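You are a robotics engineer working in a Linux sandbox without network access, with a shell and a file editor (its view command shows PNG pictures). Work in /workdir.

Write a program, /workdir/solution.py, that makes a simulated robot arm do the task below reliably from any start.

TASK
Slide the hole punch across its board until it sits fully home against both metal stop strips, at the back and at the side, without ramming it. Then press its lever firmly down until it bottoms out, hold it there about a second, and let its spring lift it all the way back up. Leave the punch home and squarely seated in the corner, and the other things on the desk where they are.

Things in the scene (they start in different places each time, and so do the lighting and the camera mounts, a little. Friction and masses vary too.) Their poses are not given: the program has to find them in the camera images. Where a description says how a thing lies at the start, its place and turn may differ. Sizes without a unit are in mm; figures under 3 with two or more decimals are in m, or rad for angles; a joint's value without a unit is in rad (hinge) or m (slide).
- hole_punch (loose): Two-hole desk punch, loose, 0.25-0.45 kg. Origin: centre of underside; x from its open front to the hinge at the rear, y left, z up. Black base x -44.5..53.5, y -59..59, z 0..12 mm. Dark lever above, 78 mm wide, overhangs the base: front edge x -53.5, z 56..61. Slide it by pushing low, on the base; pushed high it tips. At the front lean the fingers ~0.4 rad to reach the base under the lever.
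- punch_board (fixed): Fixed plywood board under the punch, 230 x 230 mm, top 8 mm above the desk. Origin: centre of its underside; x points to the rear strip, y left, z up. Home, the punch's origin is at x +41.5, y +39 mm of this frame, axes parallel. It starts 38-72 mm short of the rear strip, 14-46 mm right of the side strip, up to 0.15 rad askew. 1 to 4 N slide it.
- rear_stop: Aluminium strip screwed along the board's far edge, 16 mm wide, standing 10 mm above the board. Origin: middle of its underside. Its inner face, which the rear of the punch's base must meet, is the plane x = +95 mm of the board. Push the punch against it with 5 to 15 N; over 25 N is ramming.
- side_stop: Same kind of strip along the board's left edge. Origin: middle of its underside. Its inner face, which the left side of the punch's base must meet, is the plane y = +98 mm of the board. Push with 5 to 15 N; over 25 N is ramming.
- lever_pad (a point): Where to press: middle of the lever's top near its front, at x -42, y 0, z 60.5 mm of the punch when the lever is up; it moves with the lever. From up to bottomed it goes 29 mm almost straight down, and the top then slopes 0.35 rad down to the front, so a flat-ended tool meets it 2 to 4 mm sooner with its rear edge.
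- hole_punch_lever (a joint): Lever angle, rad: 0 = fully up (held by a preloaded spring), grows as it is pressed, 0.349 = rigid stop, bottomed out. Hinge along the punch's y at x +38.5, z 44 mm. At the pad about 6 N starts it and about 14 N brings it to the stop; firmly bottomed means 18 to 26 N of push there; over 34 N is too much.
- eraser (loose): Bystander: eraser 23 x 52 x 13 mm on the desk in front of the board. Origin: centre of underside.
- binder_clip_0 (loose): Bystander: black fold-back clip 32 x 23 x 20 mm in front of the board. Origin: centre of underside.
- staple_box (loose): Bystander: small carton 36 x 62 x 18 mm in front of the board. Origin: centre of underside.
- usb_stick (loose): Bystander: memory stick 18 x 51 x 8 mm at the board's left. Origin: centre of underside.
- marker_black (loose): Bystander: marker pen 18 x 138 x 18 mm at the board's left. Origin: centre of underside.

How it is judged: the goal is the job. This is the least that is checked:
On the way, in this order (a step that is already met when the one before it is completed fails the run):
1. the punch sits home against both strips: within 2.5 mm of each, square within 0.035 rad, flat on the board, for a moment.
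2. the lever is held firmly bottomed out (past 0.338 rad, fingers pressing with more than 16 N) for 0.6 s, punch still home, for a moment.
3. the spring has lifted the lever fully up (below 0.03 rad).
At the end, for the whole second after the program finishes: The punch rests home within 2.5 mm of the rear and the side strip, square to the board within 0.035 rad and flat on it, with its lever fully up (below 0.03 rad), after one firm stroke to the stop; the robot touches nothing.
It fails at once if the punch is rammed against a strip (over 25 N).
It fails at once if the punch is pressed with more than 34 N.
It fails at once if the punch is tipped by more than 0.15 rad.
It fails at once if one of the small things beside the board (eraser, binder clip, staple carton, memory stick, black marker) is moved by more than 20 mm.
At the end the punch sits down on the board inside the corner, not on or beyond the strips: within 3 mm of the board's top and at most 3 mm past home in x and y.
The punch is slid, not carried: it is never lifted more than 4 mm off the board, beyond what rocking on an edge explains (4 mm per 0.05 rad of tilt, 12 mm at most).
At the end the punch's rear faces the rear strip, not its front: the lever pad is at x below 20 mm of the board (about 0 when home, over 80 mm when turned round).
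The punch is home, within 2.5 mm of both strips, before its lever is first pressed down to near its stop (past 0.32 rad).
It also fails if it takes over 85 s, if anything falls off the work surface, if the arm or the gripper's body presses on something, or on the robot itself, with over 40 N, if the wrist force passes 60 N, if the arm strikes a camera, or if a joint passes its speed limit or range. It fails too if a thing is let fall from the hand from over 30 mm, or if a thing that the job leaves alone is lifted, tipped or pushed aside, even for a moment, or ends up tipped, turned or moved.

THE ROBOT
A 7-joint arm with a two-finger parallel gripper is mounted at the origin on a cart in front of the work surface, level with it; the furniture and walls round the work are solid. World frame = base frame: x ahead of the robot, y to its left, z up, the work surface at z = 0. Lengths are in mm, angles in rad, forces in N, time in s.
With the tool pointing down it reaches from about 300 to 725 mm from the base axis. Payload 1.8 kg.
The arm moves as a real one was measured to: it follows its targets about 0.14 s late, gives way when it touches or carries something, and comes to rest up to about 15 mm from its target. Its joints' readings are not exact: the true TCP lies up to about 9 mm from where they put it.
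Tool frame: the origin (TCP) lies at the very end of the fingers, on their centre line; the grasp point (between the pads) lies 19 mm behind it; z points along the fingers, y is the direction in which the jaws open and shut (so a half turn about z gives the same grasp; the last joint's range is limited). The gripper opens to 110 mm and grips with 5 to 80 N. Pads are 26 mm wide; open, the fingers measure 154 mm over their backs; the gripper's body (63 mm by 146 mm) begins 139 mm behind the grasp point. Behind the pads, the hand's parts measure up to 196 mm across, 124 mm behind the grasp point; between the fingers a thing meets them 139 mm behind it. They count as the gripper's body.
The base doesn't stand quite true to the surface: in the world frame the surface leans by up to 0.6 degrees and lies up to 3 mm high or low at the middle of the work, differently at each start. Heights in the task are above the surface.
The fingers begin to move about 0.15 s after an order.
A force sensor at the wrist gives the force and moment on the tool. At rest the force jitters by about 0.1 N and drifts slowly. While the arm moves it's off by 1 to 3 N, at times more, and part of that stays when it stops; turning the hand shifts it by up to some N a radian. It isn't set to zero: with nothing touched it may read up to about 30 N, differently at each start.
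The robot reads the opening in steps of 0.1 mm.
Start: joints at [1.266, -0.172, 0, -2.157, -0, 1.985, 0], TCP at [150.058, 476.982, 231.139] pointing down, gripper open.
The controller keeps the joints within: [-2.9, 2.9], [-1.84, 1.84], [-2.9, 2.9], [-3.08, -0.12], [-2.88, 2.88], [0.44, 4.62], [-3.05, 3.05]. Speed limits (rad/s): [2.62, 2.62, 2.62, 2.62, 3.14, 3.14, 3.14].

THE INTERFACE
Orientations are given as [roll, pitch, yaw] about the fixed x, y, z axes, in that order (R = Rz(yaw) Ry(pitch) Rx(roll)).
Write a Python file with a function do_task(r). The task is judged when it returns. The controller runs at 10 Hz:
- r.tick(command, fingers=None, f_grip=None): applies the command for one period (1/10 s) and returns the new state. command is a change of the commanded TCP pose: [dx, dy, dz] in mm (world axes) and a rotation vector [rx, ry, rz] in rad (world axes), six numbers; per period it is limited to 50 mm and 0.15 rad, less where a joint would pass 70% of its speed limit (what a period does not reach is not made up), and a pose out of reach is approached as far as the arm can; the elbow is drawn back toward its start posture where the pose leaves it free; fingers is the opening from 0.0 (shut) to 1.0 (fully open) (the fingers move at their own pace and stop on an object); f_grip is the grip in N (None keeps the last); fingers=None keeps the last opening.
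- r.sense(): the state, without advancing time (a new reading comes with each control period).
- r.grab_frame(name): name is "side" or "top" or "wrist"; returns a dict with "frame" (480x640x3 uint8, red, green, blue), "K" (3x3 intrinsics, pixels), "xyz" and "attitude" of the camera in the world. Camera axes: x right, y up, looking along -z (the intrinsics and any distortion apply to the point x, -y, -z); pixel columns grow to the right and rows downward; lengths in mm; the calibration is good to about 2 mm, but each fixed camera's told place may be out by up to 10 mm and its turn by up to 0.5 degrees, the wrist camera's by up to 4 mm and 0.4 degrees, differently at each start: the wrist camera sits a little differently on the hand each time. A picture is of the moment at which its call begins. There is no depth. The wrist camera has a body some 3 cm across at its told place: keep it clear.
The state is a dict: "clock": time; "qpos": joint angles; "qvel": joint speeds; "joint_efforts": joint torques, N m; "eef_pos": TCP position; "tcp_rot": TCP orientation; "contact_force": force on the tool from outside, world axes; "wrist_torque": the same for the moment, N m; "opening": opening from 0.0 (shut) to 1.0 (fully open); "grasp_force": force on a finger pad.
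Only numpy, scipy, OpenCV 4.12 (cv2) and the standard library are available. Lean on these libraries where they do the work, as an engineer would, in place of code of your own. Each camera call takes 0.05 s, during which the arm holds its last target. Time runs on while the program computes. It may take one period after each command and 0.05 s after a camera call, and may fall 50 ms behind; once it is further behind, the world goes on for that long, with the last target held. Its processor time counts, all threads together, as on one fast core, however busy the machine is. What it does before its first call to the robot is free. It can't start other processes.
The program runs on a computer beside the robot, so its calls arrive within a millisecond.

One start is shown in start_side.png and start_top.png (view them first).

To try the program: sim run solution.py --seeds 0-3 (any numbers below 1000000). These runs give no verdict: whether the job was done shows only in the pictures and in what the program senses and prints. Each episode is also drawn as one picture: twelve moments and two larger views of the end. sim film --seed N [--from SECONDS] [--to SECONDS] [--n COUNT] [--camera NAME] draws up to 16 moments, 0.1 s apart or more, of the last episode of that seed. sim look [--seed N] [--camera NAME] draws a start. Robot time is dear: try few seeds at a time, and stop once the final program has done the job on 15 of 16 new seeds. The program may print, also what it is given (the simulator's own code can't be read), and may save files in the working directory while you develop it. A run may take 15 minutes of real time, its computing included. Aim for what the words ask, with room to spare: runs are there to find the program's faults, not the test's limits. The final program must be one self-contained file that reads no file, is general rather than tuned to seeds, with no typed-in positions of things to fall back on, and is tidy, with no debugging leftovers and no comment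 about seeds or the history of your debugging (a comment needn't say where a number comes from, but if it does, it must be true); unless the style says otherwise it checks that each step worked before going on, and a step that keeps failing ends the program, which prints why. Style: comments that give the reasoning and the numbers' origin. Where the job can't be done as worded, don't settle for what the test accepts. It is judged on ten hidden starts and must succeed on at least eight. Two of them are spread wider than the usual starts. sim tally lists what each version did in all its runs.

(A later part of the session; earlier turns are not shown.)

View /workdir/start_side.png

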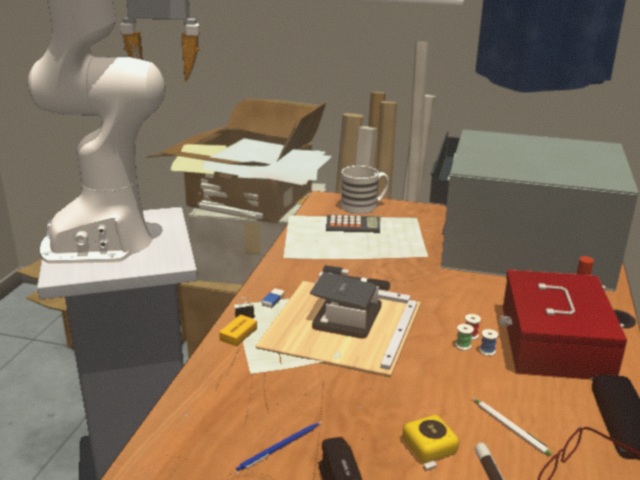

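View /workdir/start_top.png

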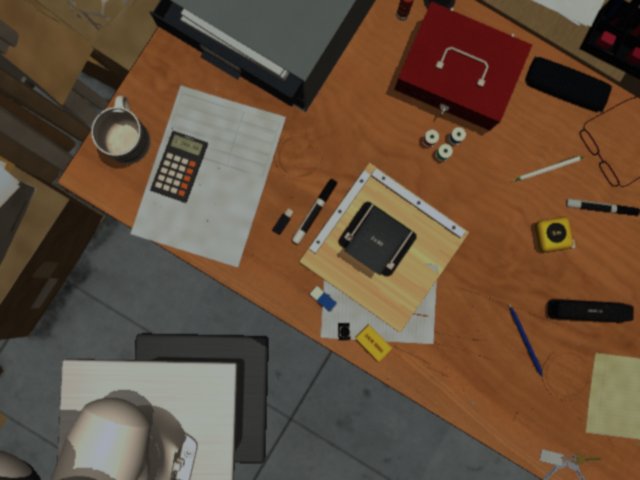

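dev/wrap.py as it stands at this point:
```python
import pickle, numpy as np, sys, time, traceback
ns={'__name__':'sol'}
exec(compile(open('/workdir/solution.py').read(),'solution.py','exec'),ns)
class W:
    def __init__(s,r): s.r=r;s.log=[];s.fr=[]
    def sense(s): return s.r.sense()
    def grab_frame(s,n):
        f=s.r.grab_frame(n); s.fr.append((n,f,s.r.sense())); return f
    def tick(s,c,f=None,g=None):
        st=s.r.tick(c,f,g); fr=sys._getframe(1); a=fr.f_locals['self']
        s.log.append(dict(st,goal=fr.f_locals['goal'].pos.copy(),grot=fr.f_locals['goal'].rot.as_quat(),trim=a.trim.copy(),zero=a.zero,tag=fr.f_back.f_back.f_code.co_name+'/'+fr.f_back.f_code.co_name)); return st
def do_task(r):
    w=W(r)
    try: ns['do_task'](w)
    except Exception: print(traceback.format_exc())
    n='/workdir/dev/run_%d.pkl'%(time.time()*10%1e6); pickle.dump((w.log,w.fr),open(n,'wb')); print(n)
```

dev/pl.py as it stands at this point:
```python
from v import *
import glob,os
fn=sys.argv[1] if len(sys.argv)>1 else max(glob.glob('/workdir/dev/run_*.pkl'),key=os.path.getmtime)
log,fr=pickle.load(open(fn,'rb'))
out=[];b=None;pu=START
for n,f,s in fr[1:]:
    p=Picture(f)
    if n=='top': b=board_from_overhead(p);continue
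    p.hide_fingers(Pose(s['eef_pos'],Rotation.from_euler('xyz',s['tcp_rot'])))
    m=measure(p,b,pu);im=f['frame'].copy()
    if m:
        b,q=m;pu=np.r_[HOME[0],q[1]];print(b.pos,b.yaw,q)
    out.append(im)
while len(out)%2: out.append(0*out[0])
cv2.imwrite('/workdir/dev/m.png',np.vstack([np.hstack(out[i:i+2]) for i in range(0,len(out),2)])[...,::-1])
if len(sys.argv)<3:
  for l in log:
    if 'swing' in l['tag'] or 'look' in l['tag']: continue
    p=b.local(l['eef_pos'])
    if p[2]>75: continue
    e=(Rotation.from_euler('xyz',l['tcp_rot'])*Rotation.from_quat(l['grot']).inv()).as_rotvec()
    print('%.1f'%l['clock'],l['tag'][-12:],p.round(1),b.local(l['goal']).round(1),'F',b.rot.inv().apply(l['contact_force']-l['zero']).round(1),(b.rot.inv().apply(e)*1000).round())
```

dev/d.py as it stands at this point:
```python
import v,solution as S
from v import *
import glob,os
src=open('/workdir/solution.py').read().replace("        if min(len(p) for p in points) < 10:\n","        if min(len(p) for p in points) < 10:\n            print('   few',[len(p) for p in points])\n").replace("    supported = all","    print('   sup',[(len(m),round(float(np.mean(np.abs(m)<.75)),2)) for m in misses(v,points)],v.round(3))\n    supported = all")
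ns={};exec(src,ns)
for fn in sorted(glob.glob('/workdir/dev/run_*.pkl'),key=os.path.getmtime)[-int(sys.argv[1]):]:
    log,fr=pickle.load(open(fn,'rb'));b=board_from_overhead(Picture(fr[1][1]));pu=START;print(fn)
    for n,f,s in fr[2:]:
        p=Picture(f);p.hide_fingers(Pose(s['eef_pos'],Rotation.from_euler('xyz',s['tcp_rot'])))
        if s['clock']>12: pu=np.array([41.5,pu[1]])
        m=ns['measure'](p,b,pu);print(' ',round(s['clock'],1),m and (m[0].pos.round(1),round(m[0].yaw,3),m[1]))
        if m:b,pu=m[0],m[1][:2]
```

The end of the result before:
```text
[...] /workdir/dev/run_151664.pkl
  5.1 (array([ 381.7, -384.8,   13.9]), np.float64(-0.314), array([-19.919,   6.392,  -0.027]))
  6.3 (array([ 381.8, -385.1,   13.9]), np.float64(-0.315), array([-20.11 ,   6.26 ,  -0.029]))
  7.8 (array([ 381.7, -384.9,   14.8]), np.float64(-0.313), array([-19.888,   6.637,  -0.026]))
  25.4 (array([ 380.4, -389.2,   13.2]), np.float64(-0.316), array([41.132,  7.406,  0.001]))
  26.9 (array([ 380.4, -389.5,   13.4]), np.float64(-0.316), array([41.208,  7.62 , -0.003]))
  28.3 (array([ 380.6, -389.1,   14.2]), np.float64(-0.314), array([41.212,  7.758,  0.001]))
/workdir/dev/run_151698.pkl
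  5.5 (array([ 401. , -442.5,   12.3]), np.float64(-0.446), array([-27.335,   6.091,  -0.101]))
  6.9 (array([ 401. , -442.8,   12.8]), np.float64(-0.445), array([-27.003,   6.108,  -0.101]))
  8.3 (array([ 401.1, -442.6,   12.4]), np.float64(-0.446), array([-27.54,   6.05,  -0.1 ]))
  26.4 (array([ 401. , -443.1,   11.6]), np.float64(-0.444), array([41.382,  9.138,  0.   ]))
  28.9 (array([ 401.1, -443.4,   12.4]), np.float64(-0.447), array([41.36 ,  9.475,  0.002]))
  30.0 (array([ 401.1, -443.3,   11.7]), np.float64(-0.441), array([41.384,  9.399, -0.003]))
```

```bash
cd /workdir; cat dev/wrap.py > dev/wrap_short.py; cat >> dev/wrap_short.py <<'E'
_s=ns['Job'].slide;cnt=[0]
def sl(self,ahead,drift,end,ride):
    cnt[0]+=1
    if cnt[0] not in(1,3): return _s(self,ahead,drift,end,ride)
    arm=self.arm
    while end-arm.tcp.pos@ahead>0.8:
        arm.advance(ahead*(2.2 if end-arm.tcp.pos@ahead>8 else .6)*np.clip(1.5-.5*(arm.tcp.pos[2]-ride),.15,1),ahead)
    for _ in range(3): arm.step(arm.goal,ahead)
    return 1.
ns['Job'].slide=sl
E
sim run dev/wrap.py --seeds 1-4; sim run dev/wrap_short.py --seeds 0; python3 dev/sum.py 5
```

View /workdir/dev/m.png

```text
seed 1: ran (62.82 s, 0.67 s of it while the program computed)
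  peaks (forces smoothed over 0.04 s; joint_speed as a share of its limit): {'wrist_N': 22.25, 'joint_speed': 0.43}
  printed:
    5.1 s: gap 61.5 mm at the rear, 32.5 mm at the side, -0.027 rad askew
    16.4 s: push to the rear strip ended at 11.3 N, +3.3 mm from the camera's estimate
    20.9 s: gap 0.4 mm at the rear, 31.6 mm at the side, -0.002 rad askew
    31.6 s: push to the side strip ended at 11.3 N, +4.0 mm from the camera's estimate
    34.5 s: gap 8.0 mm at the rear, 0.4 mm at the side, -0.003 rad askew
    45.4 s: push to the rear strip ended at 11.5 N, +3.1 mm from the camera's estimate
    50.0 s: gap 0.4 mm at the rear, 0.7 mm at the side, -0.002 rad askew
    60.0 s: held the lever 28.6 mm down with 21.1 N; it followed the fingers 28.9 mm back up
    61.4 s: gap 0.3 mm at the rear, 0.7 mm at the side, -0.003 rad askew
    Done: the punch is home, pressed once, and its lever is up.
    /workdir/dev/run_152878.pkl
seed 2: ran (67.95 s, 0.75 s of it while the program computed)
  peaks (forces smoothed over 0.04 s; joint_speed as a share of its limit): {'wrist_N': 23.66, 'joint_speed': 0.43}
  printed:
    5.2 s: gap 51.6 mm at the rear, 23.1 mm at the side, -0.137 rad askew
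    17.5 s: push to the rear strip ended at 11.9 N, +4.7 mm from the camera's estimate
    23.6 s: gap 0.6 mm at the rear, 19.7 mm at the side, 0.006 rad askew
    34.7 s: push to the side strip ended at 11.2 N, +4.7 mm from the camera's estimate
    38.1 s: gap 2.7 mm at the rear, 0.3 mm at the side, -0.000 rad askew
    50.4 s: push to the rear strip ended at 12.6 N, -0.8 mm from the camera's estimate
    55.1 s: gap 1.1 mm at the rear, -0.0 mm at the side, 0.008 rad askew
    64.8 s: held the lever 28.6 mm down with 20.2 N; it followed the fingers 28.0 mm back up
    66.5 s: gap 1.0 mm at the rear, 0.0 mm at the side, 0.004 rad askew
    Done: the punch is home, pressed once, and its lever is up.
    /workdir/dev/run_152901.pkl
seed 3: ran (40.88 s, 0.63 s of it while the program computed)
  peaks (forces smoothed over 0.04 s; joint_speed as a share of its limit): {'wrist_N': 15.53, 'joint_speed': 0.44}
  printed:
    5.5 s: gap 68.8 mm at the rear, 32.9 mm at the side, -0.101 rad askew
    17.3 s: push to the rear strip ended at 12.4 N, +1.5 mm from the camera's estimate
    21.8 s: gap 0.1 mm at the rear, 29.9 mm at the side, -0.001 rad askew
    33.1 s: push to the side strip ended at 11.3 N, +2.0 mm from the camera's estimate
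    Stopped: the wrist camera can't make out the board and the punch
    /workdir/dev/run_152671.pkl
seed 4: ran (63.04 s, 0.59 s of it while the program computed)
  peaks (forces smoothed over 0.04 s; joint_speed as a share of its limit): {'wrist_N': 23.28, 'joint_speed': 0.43}
  printed:
    5.1 s: gap 51.6 mm at the rear, 34.2 mm at the side, -0.096 rad askew
    16.5 s: push to the rear strip ended at 11.9 N, +1.0 mm from the camera's estimate
    21.1 s: gap 0.4 mm at the rear, 31.4 mm at the side, 0.001 rad askew
    30.7 s: push to the side strip ended at 11.2 N, +1.2 mm from the camera's estimate
    34.0 s: gap 4.1 mm at the rear, 0.4 mm at the side, 0.006 rad askew
    46.2 s: push to the rear strip ended at 11.9 N, +0.7 mm from the camera's estimate
    51.0 s: gap 0.4 mm at the rear, 0.5 mm at the side, 0.000 rad askew
    60.2 s: held the lever 28.5 mm down with 20.7 N; it followed the fingers 27.9 mm back up
    61.6 s: gap 0.5 mm at the rear, 0.2 mm at the side, 0.001 rad askew
    Done: the punch is home, pressed once, and its lever is up.
    /workdir/dev/run_152867.pkl
seed 1 drawn, picture: /workdir/pics/film_11_1.png
seed 2 drawn, picture: /workdir/pics/film_11_2.png
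seed 3 drawn, picture: /workdir/pics/film_11_3.png
seed 4 drawn, picture: /workdir/pics/film_11_4.png
4 run
seed 0: ran (60.0 s, 0.65 s of it while the program computed)
  peaks (forces smoothed over 0.04 s; joint_speed as a share of its limit): {'wrist_N': 16.01, 'joint_speed': 0.46}
  printed:
    4.9 s: gap 44.5 mm at the rear, 17.4 mm at the side, 0.067 rad askew
    14.3 s: push to the rear strip FAILED at 1.0 N, +0.8 mm from the camera's estimate
    18.4 s: gap 2.4 mm at the rear, 19.7 mm at the side, 0.008 rad askew
    30.6 s: push to the rear strip ended at 12.1 N, +1.0 mm from the camera's estimate
    35.4 s: gap 0.1 mm at the rear, 19.8 mm at the side, 0.002 rad askew
    43.3 s: push to the side strip FAILED at 1.0 N, +0.4 mm from the camera's estimate
    46.1 s: gap 5.2 mm at the rear, 3.2 mm at the side, 0.006 rad askew
    55.3 s: push to the side strip ended at 11.4 N, +4.0 mm from the camera's estimate
    58.6 s: gap 6.1 mm at the rear, 0.2 mm at the side, 0.006 rad askew
    Stopped: no time for another push; gap 6.1 mm at the rear, 0.2 mm at the side, 0.006 rad askew
    /workdir/dev/run_153520.pkl
seed 0 drawn, picture: /workdir/pics/film_12_0.png
1 run
152671.pkl [ 401. -442.   12.] dtop [7. 7. 4.] yaw -0.45 q4 -2.65 q7 -2.09 frames 7
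   touch at [-99.4  10.3  -1.7] from 20.2
   slide dz [-1.7  2.8 -0.3 -0.4 -0.3 -0.1 -0.   0.1  0.2  0.3  0.2  0.2  0.1  0.2  0.3  0.3  0.4] 
     Fz [ 3. -0. -0. -0.  0.  0. -0.  1.  1.  1.  1.  2.  2.  3.  3.  3.  2.] Fend [-11.5  -2.1   2.7] midF [-1.3  0.3  0.2]
   touch at [ 47.7 -74.8  -1.5] from 18.3
   slide dz [-3.2 -2.5 -1.   0.5  0.5  0.3  0.1  0.   0.   0.1  0.1  0.1  0.1  0. ] 
     Fz [ 2. -0. -1. -1.  0.  0.  1.  0.  0. -0. -1. -1. -1. -0.] Fend [ -0.4 -11.3  -0.2] midF [-0.3 -1.2  0.2]
152867.pkl [ 404. -390.   14.] dtop [15. -8.  6.] yaw -0.62 q4 -2.76 q7 -1.92 frames 7
   touch at [-81.2   8.9   3.5] from 20.3
   slide dz [-2.   1.5  2.3 -0.9 -0.4 -0.3 -0.2 -0.2 -0.1 -0.1 -0.3 -0.3 -0.3 -0.2 -0.1 -0.1 -0. ] 
     Fz [ 5. -0.  0.  1. -0.  1. -1. -0. -0. -0.  1.  2.  3.  3.  3.  3.  3.] Fend [-11.5  -1.2   2.6] midF [-0.9  0.3 -0. ]
   touch at [ 45.4 -75.2   2.6] from 17.5
   slide dz [-2.  -1.9 -1.9 -2.2 -0.7  1.   0.6  0.3  0.3  0.3  0.3  0.3  0.3] 
     Fz [ 0.  0.  0.  1. -1. -0.  1.  1.  1.  1.  1.  1.  1.] Fend [ -2.3 -11.4   0.9] midF [ 0.  -1.  -0.3]
   touch at [-31.1  38.6   3.4] from 19.4
   slide dz [-1.4  3.4  3.1 -0.8 -0.6 -0.6 -0.6 -0.5 -0.5 -0.4 -0.3 -0.3] 
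     Fz [ 3.  0. -0.  1.  0.  1.  2.  3.  3.  2.  2.  2.] Fend [-11.4  -3.3   2.3] midF [-1.2 -0.2  0.8]
   press [-0.7 39.2 33. ] [-10.2   0.5  21. ] t>18: 12 x range -1.8 9.0
152878.pkl [ 382. -385.   14.] dtop [ 11. -13.   6.] yaw -0.31 q4 -2.77 q7 -2.19 frames 7
   touch at [-88.7   7.3   0.2] from 20.4
   slide dz [-1.6  2.5  0.6 -0.6 -0.6 -0.4 -0.3 -0.2 -0.1 -0.1 -0.1 -0.3 -0.4 -0.3 -0.3 -0.2] 
     Fz [ 3.  0.  0.  1.  0.  0.  0. -0. -0. -0. -1.  1.  2.  2.  2.  3.] Fend [-11.5  -1.1   2.4] midF [-1.   0.   0.1]
   touch at [ 45.3 -80.6  -1.4] from 17.3
   slide dz [-3.4 -2.8 -1.8  0.9  0.6  0.2  0.1  0.2  0.2  0.2  0.2  0.2  0.2  0.2] 
     Fz [ 4.  0. -0. -0. -0.  0.  0. -0. -1. -1. -1. -1. -1. -1.] Fend [  1.  -11.3  -0.6] midF [-0.5 -1.5  0.1]
   touch at [-33.5  33.4   0. ] from 19.0
   slide dz [-2.  -1.1  3.6  2.2 -0.9 -0.6 -0.9 -0.7 -0.7 -0.6 -0.6] 
     Fz [ 5.  2. -0.  0.  1.  0.  2.  2.  3.  2.  2.] Fend [-11.5  -1.7   2.2] midF [-0.8  0.1  0.3]
   press [ 2.7 33.5 29.4] [-7.   2.  21.2] t>18: 12 x range 1.8 3.8
152901.pkl [ 466. -390.   13.] dtop [-6. -5.  5.] yaw -0.62 q4 -2.62 q7 -1.81 frames 8
   touch at [-82.2  21.6   0.4] from 20.0
   slide dz [-1.9 -0.4  4.6 -0.3 -0.5 -0.3 -0.2 -0.1 -0.1 -0.  -0.  -0.2 -0.2 -0.2 -0.1  0.   0.1  0.1] 
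     Fz [ 6. -0.  0.  0.  1.  0.  1.  0.  0. -0.  0.  1.  2.  3.  3.  3.  3.  3.] Fend [-11.4  -1.    2.5] midF [-1.1  0.2  0.2]
   touch at [ 53.4 -66.   -1.1] from 17.4
   slide dz [-3.2 -2.6 -0.5  0.5  0.4  0.2  0.1  0.1  0.1  0.2  0.1  0.1  0.1] 
     Fz [ 2. -0.  0. -0. -0.  1.  0.  0.  1.  1.  1.  1.  1.] Fend [ -0.7 -11.4   0.9] midF [-0.  -0.9  0.3]
   touch at [-23.9  37.5   1. ] from 18.7
   slide dz [-1.4  3.   3.  -0.7 -0.7 -0.6 -0.6 -0.5 -0.4 -0.4 -0.3 -0.4] 
     Fz [ 2. -1. -1.  1.  1.  2.  2.  3.  3.  2.  2.  2.] Fend [-11.8  -5.3   2.3] midF [-2.4 -0.5  1. ]
   press [ 2.5 37.6 30.4] [-12.    0.7  20.5] t>18: 12 x range 1.3 13.8
153520.pkl [ 428. -322.   17.] dtop [-1. -1.  9.] yaw -0.64 q4 -2.82 q7 -1.79 frames 7
   touch at [-71.7  18.6  -0.4] from 20.0
   touch at [-25.6  16.1  -0.4] from 19.5
   slide dz [-1.7  1.3  4.2  0.  -0.7 -0.9 -0.7 -0.6 -0.6 -0.5 -0.4 -0.4] 
     Fz [ 4.  0. -0.  0.  1.  2.  2.  3.  3.  3.  2.  2.] Fend [-11.4  -0.8   2.1] midF [-1.7 -0.2  0.7]
   touch at [ 50.8 -66.7  -2.4] from 18.1
   touch at [ 46.3 -50.6  -2.3] from 18.3
   slide dz [-3.3 -2.7 -1.   0.4  0.4  0.4  0.4  0.4  0.4] 
     Fz [ 3.  1. -0. -0. -0. -0. -0.  0. -0.] Fend [  0.1 -11.4   0.6] midF [ 0.6 -3.  -0.6]
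```

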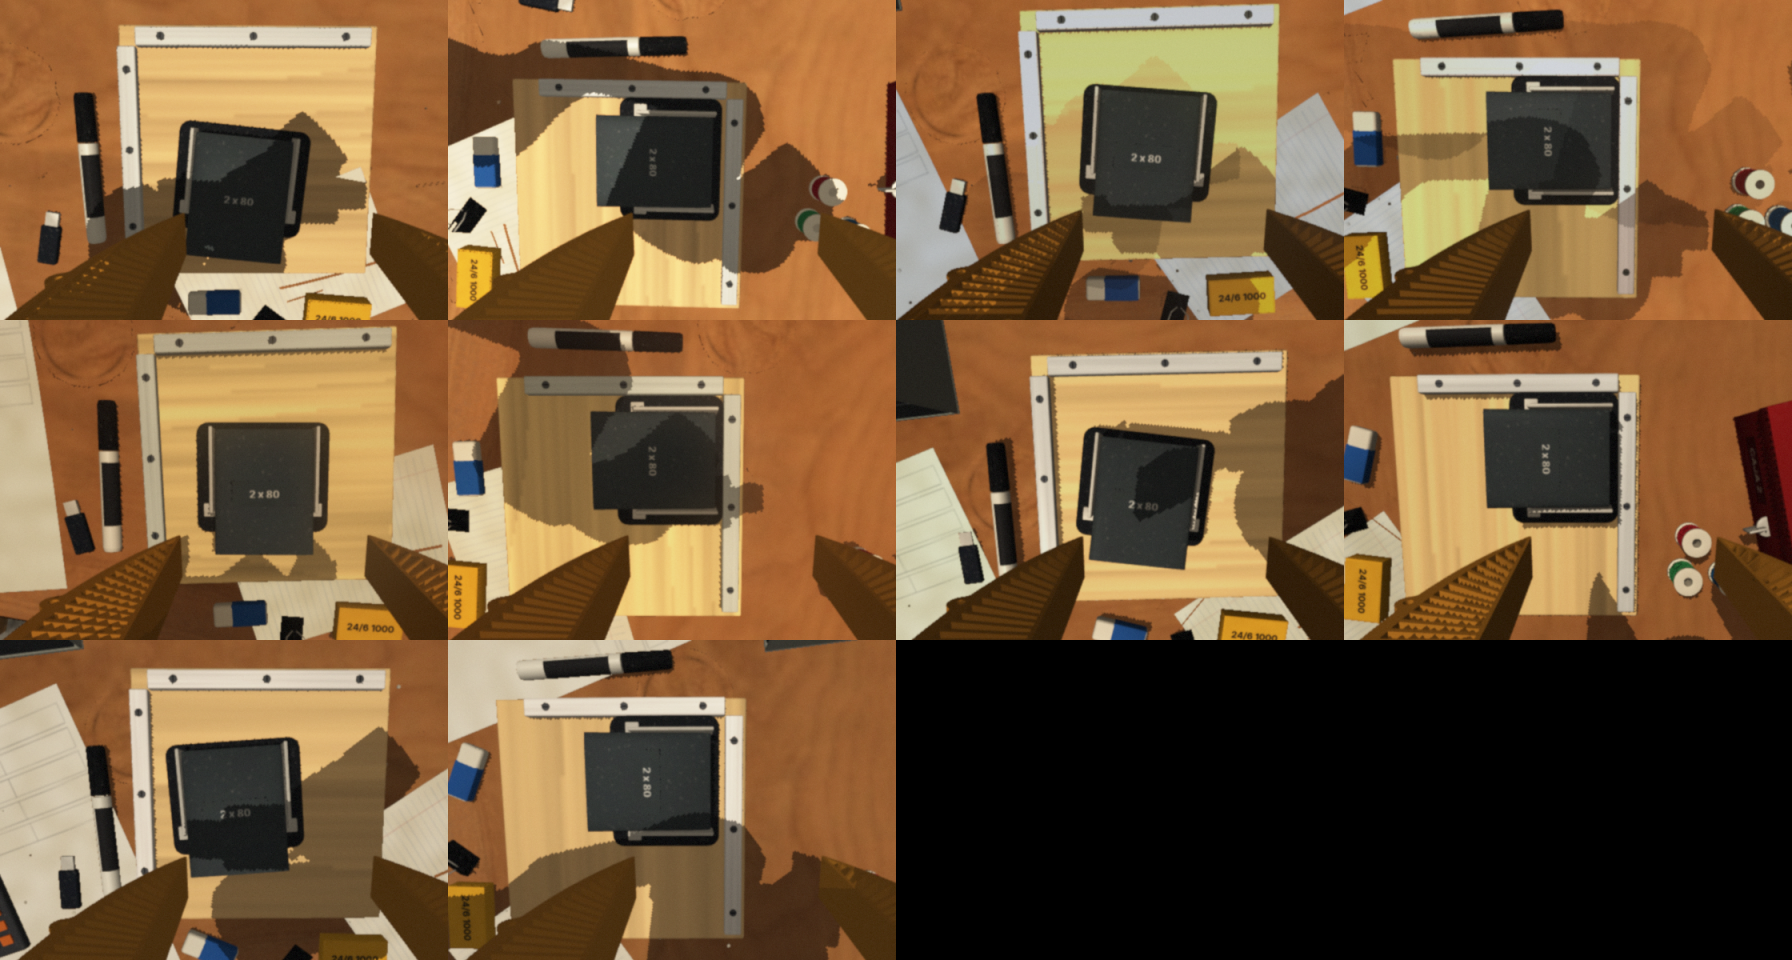

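```bash
cd /workdir; python3 dev/pl.py dev/run_152878.pkl | tr -s ' ' | awk '$1>25.5 && $1<33.3'; echo; python3 dev/pl.py dev/run_152867.pkl | tr -s ' ' | awk '$1>27 && $1<32.4' ; sed -i 's/"    supported = all"/"    supported = min"/; s/\\n    supported = all/\\n    supported = min/' dev/d.py; python3 dev/d.py 5 | head -22
```

```text
25.6 push/glide [ 45.1 -76.2 -0.7] [ 45.3 -75.7 -1. ] F [-1.4 0.2 5.3] [-0. -1. 0.]
25.7 push/glide [ 45.1 -76.2 -0.7] [ 45.3 -75.7 1.8] F [-1.6 0.1 5.2] [-0. -1. 0.]
25.8 push/glide [ 45.2 -76.2 -0.6] [ 45.3 -75.7 2.8] F [-1.5 0.1 4.3] [-0. -1. 0.]
25.9 lide/advance [ 45.2 -76.2 -0.5] [ 45.4 -73.5 2.8] F [-1.8 -0.1 3.8] [-0. -1. 0.]
26.0 lide/advance [ 45.4 -76. -0.4] [ 45.5 -71.3 2.8] F [-1.7 -0.7 3. ] [-0. -1. 1.]
26.1 lide/advance [ 45.8 -75.6 -0.2] [ 45.7 -69.1 2.8] F [-0. -1.1 1.7] [-0. -2. 1.]
26.2 lide/advance [ 46.7 -74.2 -0.1] [ 45.8 -66.9 2.8] F [-0.4 -1.2 0.6] [ 0. -2. 3.]
26.3 lide/advance [ 48.2 -72. 0. ] [ 45.9 -64.7 2.8] F [ 0.3 -0.5 0.3] [ 2. -3. 7.]
26.4 lide/advance [ 49.6 -69.8 0.2] [ 46. -62.5 2.8] F [ 0. -0.3 -0.2] [ 3. -4. 10.]
26.5 lide/advance [ 50.5 -67.6 0.4] [ 46.1 -60.3 2.8] F [ 0. 0.1 -0.2] [ 5. -5. 13.]
26.6 lide/advance [ 50.2 -65.5 0.6] [ 46.2 -58.1 2.8] F [-0.2 -0.6 -0.8] [ 6. -5. 15.]
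26.7 lide/advance [ 49.1 -63.4 1. ] [ 46.3 -55.9 2.8] F [ 0.2 -0.2 -0.1] [ 7. -4. 14.]
26.8 lide/advance [ 47.7 -61.4 1.8] [ 46.4 -53.7 2.8] F [ 0.3 -0.7 -0.2] [ 8. -3. 10.]
26.9 lide/advance [ 46.8 -60. 2.8] [ 46.5 -51.5 2.8] F [-0.1 -1.1 -0.3] [ 8. -3. 4.]
27.0 lide/advance [ 46.2 -58.1 3.5] [ 46.7 -49.3 2.8] F [-0.3 -1.1 -0.1] [ 7. -3. 1.]
27.1 lide/advance [ 45.9 -55.5 3.7] [ 46.8 -47.1 2.8] F [-0.5 -0.4 -0.3] [ 7. -3. -2.]
27.2 lide/advance [ 46.1 -52.5 3.6] [ 46.9 -44.9 2.8] F [ 0.2 -1. -0.1] [ 7. -2. -3.]
27.3 lide/advance [ 46.6 -49.6 3.6] [ 47. -42.7 2.8] F [-0.3 -1.4 0.1] [ 6. -3. -4.]
27.4 lide/advance [ 47. -46.9 3.5] [ 47.1 -40.5 2.8] F [-0.6 -1.5 -0.1] [ 6. -2. -4.]
27.5 lide/advance [ 47.2 -44.4 3.4] [ 47.2 -38.3 2.8] F [-1. -1.5 -0.3] [ 6. -2. -4.]
27.6 lide/advance [ 47.3 -42.1 3.3] [ 47.3 -36.1 2.8] F [-0.1 -1.5 0.2] [ 5. -2. -3.]
27.7 lide/advance [ 47.5 -39.8 3.2] [ 47.4 -34.7 2.8] F [-0.4 -1.8 -0.2] [ 5. -2. -3.]
27.8 lide/advance [ 47.7 -37.6 3.2] [ 47.5 -33.3 2.8] F [-0.8 -1.7 0.1] [ 5. -2. -3.]
27.9 lide/advance [ 47.9 -35.7 3.1] [ 47.5 -31.9 2.8] F [-0.6 -1.2 0.2] [ 4. -2. -2.]
28.0 lide/advance [ 48. -34. 3.] [ 47.6 -30.5 2.8] F [-0.6 -1.3 0.6] [ 4. -2. -2.]
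28.1 lide/advance [ 48.1 -32.5 2.9] [ 47.7 -29.1 2.8] F [-0.6 -1.3 0.1] [ 3. -2. -2.]
28.2 lide/advance [ 48.1 -31.2 2.9] [ 47.7 -27.7 2.8] F [-0.5 -1.1 0.2] [ 2. -1. -1.]
28.3 lide/advance [ 48.1 -30.2 3. ] [ 47.7 -26.3 2.8] F [-0.8 -2.7 0.1] [ 0. -1. -1.]
28.4 lide/advance [ 48.1 -30.2 3. ] [ 47.7 -24.9 2.8] F [-0.2 -2.6 -0.1] [-3. -2. -1.]
28.5 lide/advance [ 48.1 -30.1 3. ] [ 47.7 -23.5 2.8] F [-0.3 -3.2 -0.3] [-4. -2. -1.]
28.6 lide/advance [ 48.1 -30.1 3. ] [ 47.7 -22.1 2.8] F [-0.2 -3.8 -0.2] [-6. -3. -1.]
28.7 lide/advance [ 48.1 -30. 3.1] [ 47.7 -20.7 2.8] F [-0.3 -4.1 -0.5] [-6. -3. -1.]
28.8 lide/advance [ 48.1 -29.9 3.1] [ 47.7 -19.3 2.8] F [-0.4 -4.5 -0.5] [-6. -3. -1.]
28.9 lide/advance [ 48.1 -29.9 3.1] [ 47.7 -17.9 2.8] F [-0.4 -5. -0.2] [-7. -3. -1.]
29.0 lide/advance [ 48.1 -29.8 3.1] [ 47.7 -16.5 2.8] F [-0.4 -5.3 -0.3] [-7. -3. -0.]
29.1 lide/advance [ 48.1 -29.8 3.1] [ 47.7 -15.1 2.8] F [-0.5 -5.8 -0.6] [-6. -3. -0.]
29.2 lide/advance [ 48.1 -29.7 3.1] [ 47.7 -13.7 2.8] F [-0.3 -6.1 -0.7] [-6. -3. -0.]
29.3 lide/advance [ 48.1 -29.7 3.1] [ 47.7 -12.3 2.8] F [-0.3 -6.8 -0.7] [-6. -3. -0.]
29.4 lide/advance [ 48.1 -29.6 3.1] [ 47.7 -10.9 2.8] F [-0.2 -7.2 -0.8] [-7. -3. -0.]
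29.5 lide/advance [ 48. -29.6 3.1] [47.7 -9.5 2.8] F [-0.1 -7.5 -0.6] [-7. -3. -0.]
29.6 lide/advance [ 48. -29.5 3.1] [47.7 -8.1 2.8] F [ 0.1 -7.7 -0.8] [-7. -3. -0.]
29.7 lide/advance [ 48. -29.5 3.1] [47.7 -6.7 2.8] F [ 0. -8.2 -0.8] [-7. -3. -0.]
29.8 lide/advance [ 48. -29.4 3.1] [47.7 -5.3 2.8] F [-0. -8.8 -1.1] [-7. -3. -0.]
29.9 lide/advance [ 48. -29.4 3.1] [47.7 -3.9 2.8] F [ 0.1 -9. -0.8] [-7. -3. -0.]
30.0 lide/advance [ 48. -29.3 3.1] [47.7 -2.5 2.8] F [ 0.2 -9.4 -1.1] [-7. -3. -0.]
30.1 lide/advance [ 48. -29.3 3.1] [47.7 -1.2 2.8] F [ 0.3 -9.9 -1. ] [-7. -3. -0.]
30.2 lide/advance [ 47.9 -29.2 3.1] [47.7 -0. 2.8] F [ 0.2 -10.3 -1.4] [-7. -3. -0.]
30.3 lide/advance [ 47.9 -29.2 3.1] [47.7 1. 2.8] F [ 0.2 -10.6 -1.2] [-7. -3. -0.]
30.4 lide/advance [ 47.9 -29.2 3.1] [47.7 1.8 2.8] F [ 0.5 -10.5 -1.3] [-7. -3. -0.]
30.5 lide/advance [ 47.9 -29.1 3. ] [47.7 2.7 2.8] F [ 0.5 -10.7 -1.2] [-7. -3. 0.]
30.6 lide/advance [ 47.9 -29.1 3. ] [47.7 3.5 2.8] F [ 0.7 -10.9 -1.1] [-7. -3. 0.]
30.7 lide/advance [ 47.9 -29.1 3. ] [47.7 4.3 2.8] F [ 0.8 -11. -1.1] [-7. -3. 0.]
30.8 lide/advance [ 47.9 -29.1 3. ] [47.7 5. 2.8] F [ 0.9 -11. -1.1] [-7. -3. 0.]
30.9 lide/advance [ 47.9 -29.1 3. ] [47.7 5.7 2.8] F [ 0.9 -10.9 -0.9] [-7. -3. 0.]
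31.0 lide/advance [ 47.8 -29.1 3. ] [47.7 6.4 2.8] F [ 0.9 -11. -0.9] [-7. -3. 0.]
31.1 lide/advance [ 47.8 -29.1 3. ] [47.7 7.1 2.8] F [ 0.8 -11.2 -0.8] [-7. -3. 0.]
31.2 lide/advance [ 47.8 -29.1 3. ] [47.7 7.7 2.8] F [ 1. -11.2 -1. ] [-7. -3. 0.]
31.3 lide/advance [ 47.8 -29.1 3. ] [47.7 8.3 2.8] F [ 0.9 -11.2 -0.7] [-7. -3. 0.]
31.4 lide/advance [ 47.8 -29.1 3. ] [47.7 8.9 2.8] F [ 1. -11.3 -0.6] [-7. -3. 0.]
31.5 push/slide [ 47.8 -29.1 3. ] [47.7 8.9 2.8] F [ 1. -11. -0.5] [-7. -3. 0.]
31.6 push/slide [ 47.8 -29.1 3. ] [47.7 8.9 2.8] F [ 1.3 -11.3 -0.5] [-7. -3. 0.]
31.7 push/glide [ 47.7 -29.1 3. ] [47.7 8. 2.8] F [ 1.7 -11.3 -0.8] [-7. -3. -0.]
31.8 push/glide [ 47.6 -29.2 3. ] [47.7 5.4 2.8] F [ 2.3 -10.4 -0.6] [-7. -2. -0.]
31.9 push/glide [ 47.5 -29.2 2.9] [47.7 1.1 2.8] F [ 2.6 -10.1 -0.6] [-7. -3. -1.]
32.0 push/glide [ 47. -29.4 2.9] [47.7 -4.5 2.8] F [ 2.7 -8.5 -0.8] [-5. -2. -5.]
32.1 push/glide [ 44.9 -29.6 3.1] [ 47.7 -11.1 2.8] F [ 2.5 -7.4 -1.7] [-1. 3. -8.]
32.2 push/glide [ 42.1 -29.9 3.5] [ 47.7 -18.3 2.8] F [ 1.8 -5.7 -1.9] [ 5. 10. -11.]
32.3 push/glide [ 39.4 -30.2 4.4] [ 47.7 -25.8 2.8] F [ 0.5 -3.9 -1.5] [ 12. 17. -10.]
32.4 push/glide [ 36.8 -30.5 5.3] [ 47.7 -33.1 2.8] F [ 0.1 -1.3 0.1] [ 20. 23. -10.]
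32.5 push/glide [ 34.5 -31.1 6.2] [ 47.7 -39.7 2.8] F [-0.4 0.4 0. ] [29. 30. -9.]
32.6 push/glide [ 32.9 -33.6 6.7] [ 47.7 -45.3 2.8] F [ 0.1 0.2 -0.2] [35. 34. -8.]
32.7 push/glide [ 32.3 -38.3 6.8] [ 47.7 -49.5 2.8] F [ 0.2 -0.1 -0.2] [36. 35. -8.]
32.8 push/glide [ 32.7 -43.4 6.5] [ 47.7 -52.1 2.8] F [-1. -0.4 0.6] [36. 33. -8.]
32.9 push/glide [ 34.2 -46.5 5.9] [ 47.7 -53.1 2.8] F [-0.5 -0.5 0.5] [34. 31. -8.]
33.0 push/glide [ 37.4 -48.3 5.4] [ 47.7 -53.5 10.9] F [-0.4 0.1 -0.5] [30. 24. -7.]
33.1 push/glide [ 41.4 -50.1 7.6] [ 47.7 -54.8 32.2] F [-1.3 -0.2 -1. ] [26. 17. -7.]
33.2 push/glide [ 48.1 -53.6 15.7] [ 47.7 -56.3 58.5] F [-0.8 0.6 -1.2] [19. 5. -6.]

27.1 lide/advance [ 47.7 -48.3 5.8] [ 47.3 -38.4 6.5] F [-0.2 -0.7 -0.8] [2. 4. 0.]
27.2 lide/advance [ 46.6 -46. 6.6] [ 47.5 -36.2 6.5] F [ 0. -0.9 -0.4] [2. 4. 0.]
27.3 lide/advance [ 45.8 -43.7 7.2] [ 47.6 -34. 6.5] F [ 0.3 -0.4 -0.3] [2. 5. 0.]
27.4 lide/advance [ 45.1 -41.3 7.5] [ 47.7 -31.8 6.5] F [-0. -0.8 -0.7] [2. 6. 0.]
27.5 lide/advance [ 44.8 -39. 7.6] [ 47.7 -30.4 6.5] F [ 0.2 -1. -0.3] [2. 7. 0.]
27.6 lide/advance [ 45.1 -37.1 7.5] [ 47.8 -29. 6.5] F [ 0.1 -1.4 0.1] [1. 6. 1.]
27.7 lide/advance [ 45.6 -35.7 7.4] [ 47.9 -27.6 6.5] F [-0. -1.4 0.3] [1. 5. 1.]
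27.8 lide/advance [ 46.1 -34.6 7.3] [ 48. -26.2 6.5] F [-0.2 -1.4 0.7] [0. 4. 1.]
27.9 lide/advance [ 46.6 -33.6 7.1] [ 48. -24.8 6.5] F [-0.7 -1.6 0.7] [-1. 2. 1.]
28.0 lide/advance [ 46.8 -33.5 7. ] [ 48.1 -23.4 6.5] F [-0.7 -2.2 0.3] [-3. 2. 1.]
28.1 lide/advance [ 46.9 -33.4 6.9] [ 48.2 -22. 6.5] F [-0.8 -2.4 0.5] [-3. 1. 1.]
28.2 lide/advance [ 47. -33.3 6.8] [ 48.2 -20.6 6.5] F [-1.1 -3.2 0.7] [-4. 1. 0.]
28.3 lide/advance [ 46.9 -33.2 6.9] [ 48.3 -19.2 6.5] F [-0.9 -3.5 0.7] [-5. 1. -0.]
28.4 lide/advance [ 46.9 -33.1 6.9] [ 48.3 -17.8 6.5] F [-0.9 -3.8 1. ] [-5. 1. -1.]
28.5 lide/advance [ 46.9 -33. 6.9] [ 48.3 -16.4 6.5] F [-1. -4.5 0.7] [-5. 0. -1.]
28.6 lide/advance [ 46.9 -32.9 6.9] [ 48.3 -15. 6.5] F [-1.2 -4.9 0.8] [-5. 0. -1.]
28.7 lide/advance [ 46.9 -32.9 6.8] [ 48.3 -13.6 6.5] F [-1.2 -5.6 1. ] [-5. 0. -1.]
28.8 lide/advance [ 46.9 -32.8 6.8] [ 48.3 -12.2 6.5] F [-1.4 -5.7 0.9] [-5. 0. -1.]
28.9 lide/advance [ 47. -32.7 6.8] [ 48.3 -10.8 6.5] F [-1.5 -6.4 0.8] [-5. 0. -1.]
29.0 lide/advance [ 47. -32.7 6.8] [48.3 -9.4 6.5] F [-1.6 -6.7 0.9] [-5. 0. -1.]
29.1 lide/advance [ 47. -32.6 6.8] [48.3 -8. 6.5] F [-1.8 -6.9 0.9] [-5. 0. -1.]
29.2 lide/advance [ 47. -32.6 6.8] [48.3 -6.6 6.5] F [-1.8 -7.6 0.9] [-5. 0. -1.]
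29.3 lide/advance [ 47. -32.5 6.8] [48.3 -5.2 6.5] F [-1.9 -8.2 0.9] [-5. 0. -1.]
29.4 lide/advance [ 47. -32.4 6.8] [48.3 -3.8 6.5] F [-1.9 -8.5 0.9] [-5. 0. -1.]
29.5 lide/advance [ 47. -32.4 6.8] [48.3 -2.4 6.5] F [-2. -9.1 0.8] [-5. 0. -0.]
29.6 lide/advance [ 47. -32.3 6.8] [48.3 -1. 6.5] F [-2.2 -9.3 1.2] [-5. 0. -0.]
29.7 lide/advance [ 47. -32.3 6.8] [48.3 0.4 6.5] F [-2.2 -9.7 0.9] [-5. 0. -0.]
29.8 lide/advance [ 47. -32.2 6.8] [48.3 1.6 6.5] F [ -2.4 -10.1 1. ] [-5. 0. -0.]
29.9 lide/advance [ 47.1 -32.2 6.8] [48.3 2.7 6.5] F [ -2.3 -10.6 1. ] [-5. 0. -0.]
30.0 lide/advance [ 47.1 -32.2 6.8] [48.3 3.5 6.5] F [ -2.3 -10.9 1.1] [-5. 0. -0.]
30.1 lide/advance [ 47.1 -32.1 6.8] [48.3 4.3 6.5] F [ -2.5 -11. 0.8] [-5. 0. -0.]
30.2 lide/advance [ 47.1 -32.1 6.8] [48.3 5. 6.5] F [ -2.5 -11.1 1. ] [-5. 0. -0.]
30.3 lide/advance [ 47.1 -32.1 6.8] [48.3 5.7 6.5] F [ -2.5 -11.3 0.8] [-5. 0. -0.]
30.4 lide/advance [ 47.1 -32.1 6.8] [48.3 6.2 6.5] F [ -2.4 -11.2 0.8] [-5. 0. -0.]
30.5 lide/advance [ 47.1 -32.1 6.8] [48.3 6.8 6.5] F [ -2.3 -11.4 0.9] [-5. 0. -0.]
30.6 push/slide [ 47.1 -32.1 6.8] [48.3 6.8 6.5] F [ -2.5 -11.4 0.8] [-5. 0. -0.]
30.7 push/slide [ 47.1 -32.1 6.8] [48.3 6.8 6.5] F [ -2.5 -11.2 1. ] [-5. 0. -0.]
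30.8 push/glide [ 47.1 -32.1 6.8] [48.3 5.9 6.5] F [ -2.6 -11.6 0.8] [-5. 0. -0.]
30.9 push/glide [ 47.1 -32.2 6.8] [48.3 3.2 6.5] F [ -2.6 -10.7 1.1] [-5. 0. -0.]
31.0 push/glide [ 47. -32.3 6.8] [48.3 -1.1 6.5] F [-2.4 -9.3 1. ] [-5. 0. -0.]
31.1 push/glide [ 47. -32.6 6.8] [48.3 -6.7 6.5] F [-1.8 -7.4 1.1] [-5. 0. -1.]
31.2 push/glide [ 46.9 -32.8 6.8] [ 48.3 -13.5 6.5] F [-1.7 -5.7 1. ] [-5. 0. -2.]
31.3 push/glide [ 47. -33. 6.9] [ 48.3 -20.8 6.5] F [-1.4 -3.8 0.6] [-2. -0. -6.]
31.4 push/glide [ 47. -33.4 6.9] [ 48.3 -28.4 6.5] F [-0.2 -1. -0.5] [ 4. -2. -8.]
31.5 push/glide [ 47. -34.3 7.1] [ 48.3 -35.8 6.5] F [0.3 0.1 0. ] [10. -4. -9.]
31.6 push/glide [ 47. -37.7 7.6] [ 48.3 -42.5 6.5] F [-0.1 0. 0.3] [13. -7. -9.]
31.7 push/glide [ 47. -43.4 8.4] [ 48.3 -48.2 6.5] F [-0.8 0.3 0. ] [13. -9. -9.]
31.8 push/glide [ 46.6 -49.9 9.2] [ 48.3 -52.5 6.5] F [-0. -0. 0.5] [ 13. -10. -10.]
31.9 push/glide [ 46.3 -55.6 9.7] [ 48.3 -55.2 6.5] F [-0. -0.9 -0.5] [ 13. -10. -11.]
32.0 push/glide [ 46.5 -59. 9.5] [ 48.3 -56.1 6.5] F [-0.1 -0. 0.3] [ 13. -9. -10.]
32.1 push/glide [ 47.2 -59.6 9.1] [ 48.3 -56.6 14.7] F [-0. -0.2 -0.9] [ 14. -7. -10.]
32.2 push/glide [ 47.8 -59.3 11.5] [ 48.3 -57.8 35.9] F [-0.2 -0.3 -1.3] [16. -3. -9.]
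32.3 push/glide [ 50.3 -59.2 20. ] [ 48.3 -59.4 62.2] F [ 1. 0.1 -1.7] [19. 2. -7.]
/workdir/dev/run_152671.pkl
   sup [(62, 1.0), (45, 0.84), (52, 0.9), (43, 0.95)] [-0.686  0.828 -0.005 -0.663 -0.008 -0.03 ]
   sup [(31, 0.97), (19, 1.0), (25, 1.0)] [ 0.024  0.224 -0.001]
  5.5 (array([ 401. , -442.5,   12.3]), np.float64(-0.446), array([-27.335,   6.091,  -0.101]))
   sup [(62, 0.97), (57, 0.67), (71, 0.87), (21, 0.95)] [-1.721 -0.535  0.002 -0.597 -0.003 -0.024]
   sup [(31, 1.0), (25, 1.0), (19, 1.0)] [-0.108 -0.061 -0.001]
  21.8 (array([ 401. , -443.1,   11.7]), np.float64(-0.444), array([41.392,  9.029, -0.001]))
   sup [(62, 0.31), (57, 0.47), (59, 0.93), (25, 0.92)] [-1.927  0.187  0.019 -1.974 -0.036 -0.039]
  36.5 None
   sup [(62, 0.27), (57, 0.72), (69, 0.9), (18, 1.0)] [-1.35   0.017  0.018  3.551 -0.038 -0.035]
  38.6 None
   sup [(62, 0.24), (57, 0.3), (53, 0.96), (28, 1.0)] [-2.123  0.2    0.015 -2.239 -0.028 -0.046]
  39.5 None
/workdir/dev/run_152867.pkl
   sup [(62, 1.0), (48, 1.0), (49, 0.94), (49, 0.98)] [-1.036  0.465  0.005  0.589  0.    -0.009]
   sup [(31, 1.0), (25, 1.0), (25, 1.0)] [ 0.726  0.55  -0.016]
  5.1 (array([ 404.4, -389.8,   13.6]), np.float64(-0.617), array([-10.101,   4.765,  -0.096]))
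   sup [(62, 1.0), (57, 1.0), (72, 0.97), (22, 1.0)] [-0.035  0.3    0.    -0.281 -0.004 -0.017]
   sup [(31, 1.0), (25, 0.84), (20, 1.0)] [-0.399 -0.197  0.001]
  21.1 (array([ 404.6, -389.5,   13.3]), np.float64(-0.616), array([41.101,  7.568,  0.001]))
   sup [(62, 1.0), (57, 1.0), (59, 0.97), (25, 1.0)] [ 0.415  0.274 -0.001  0.41  -0.002 -0.013]
   sup [(31, 1.0), (25, 1.0), (18, 0.56)] [ 0.372 -0.466  0.006]
```

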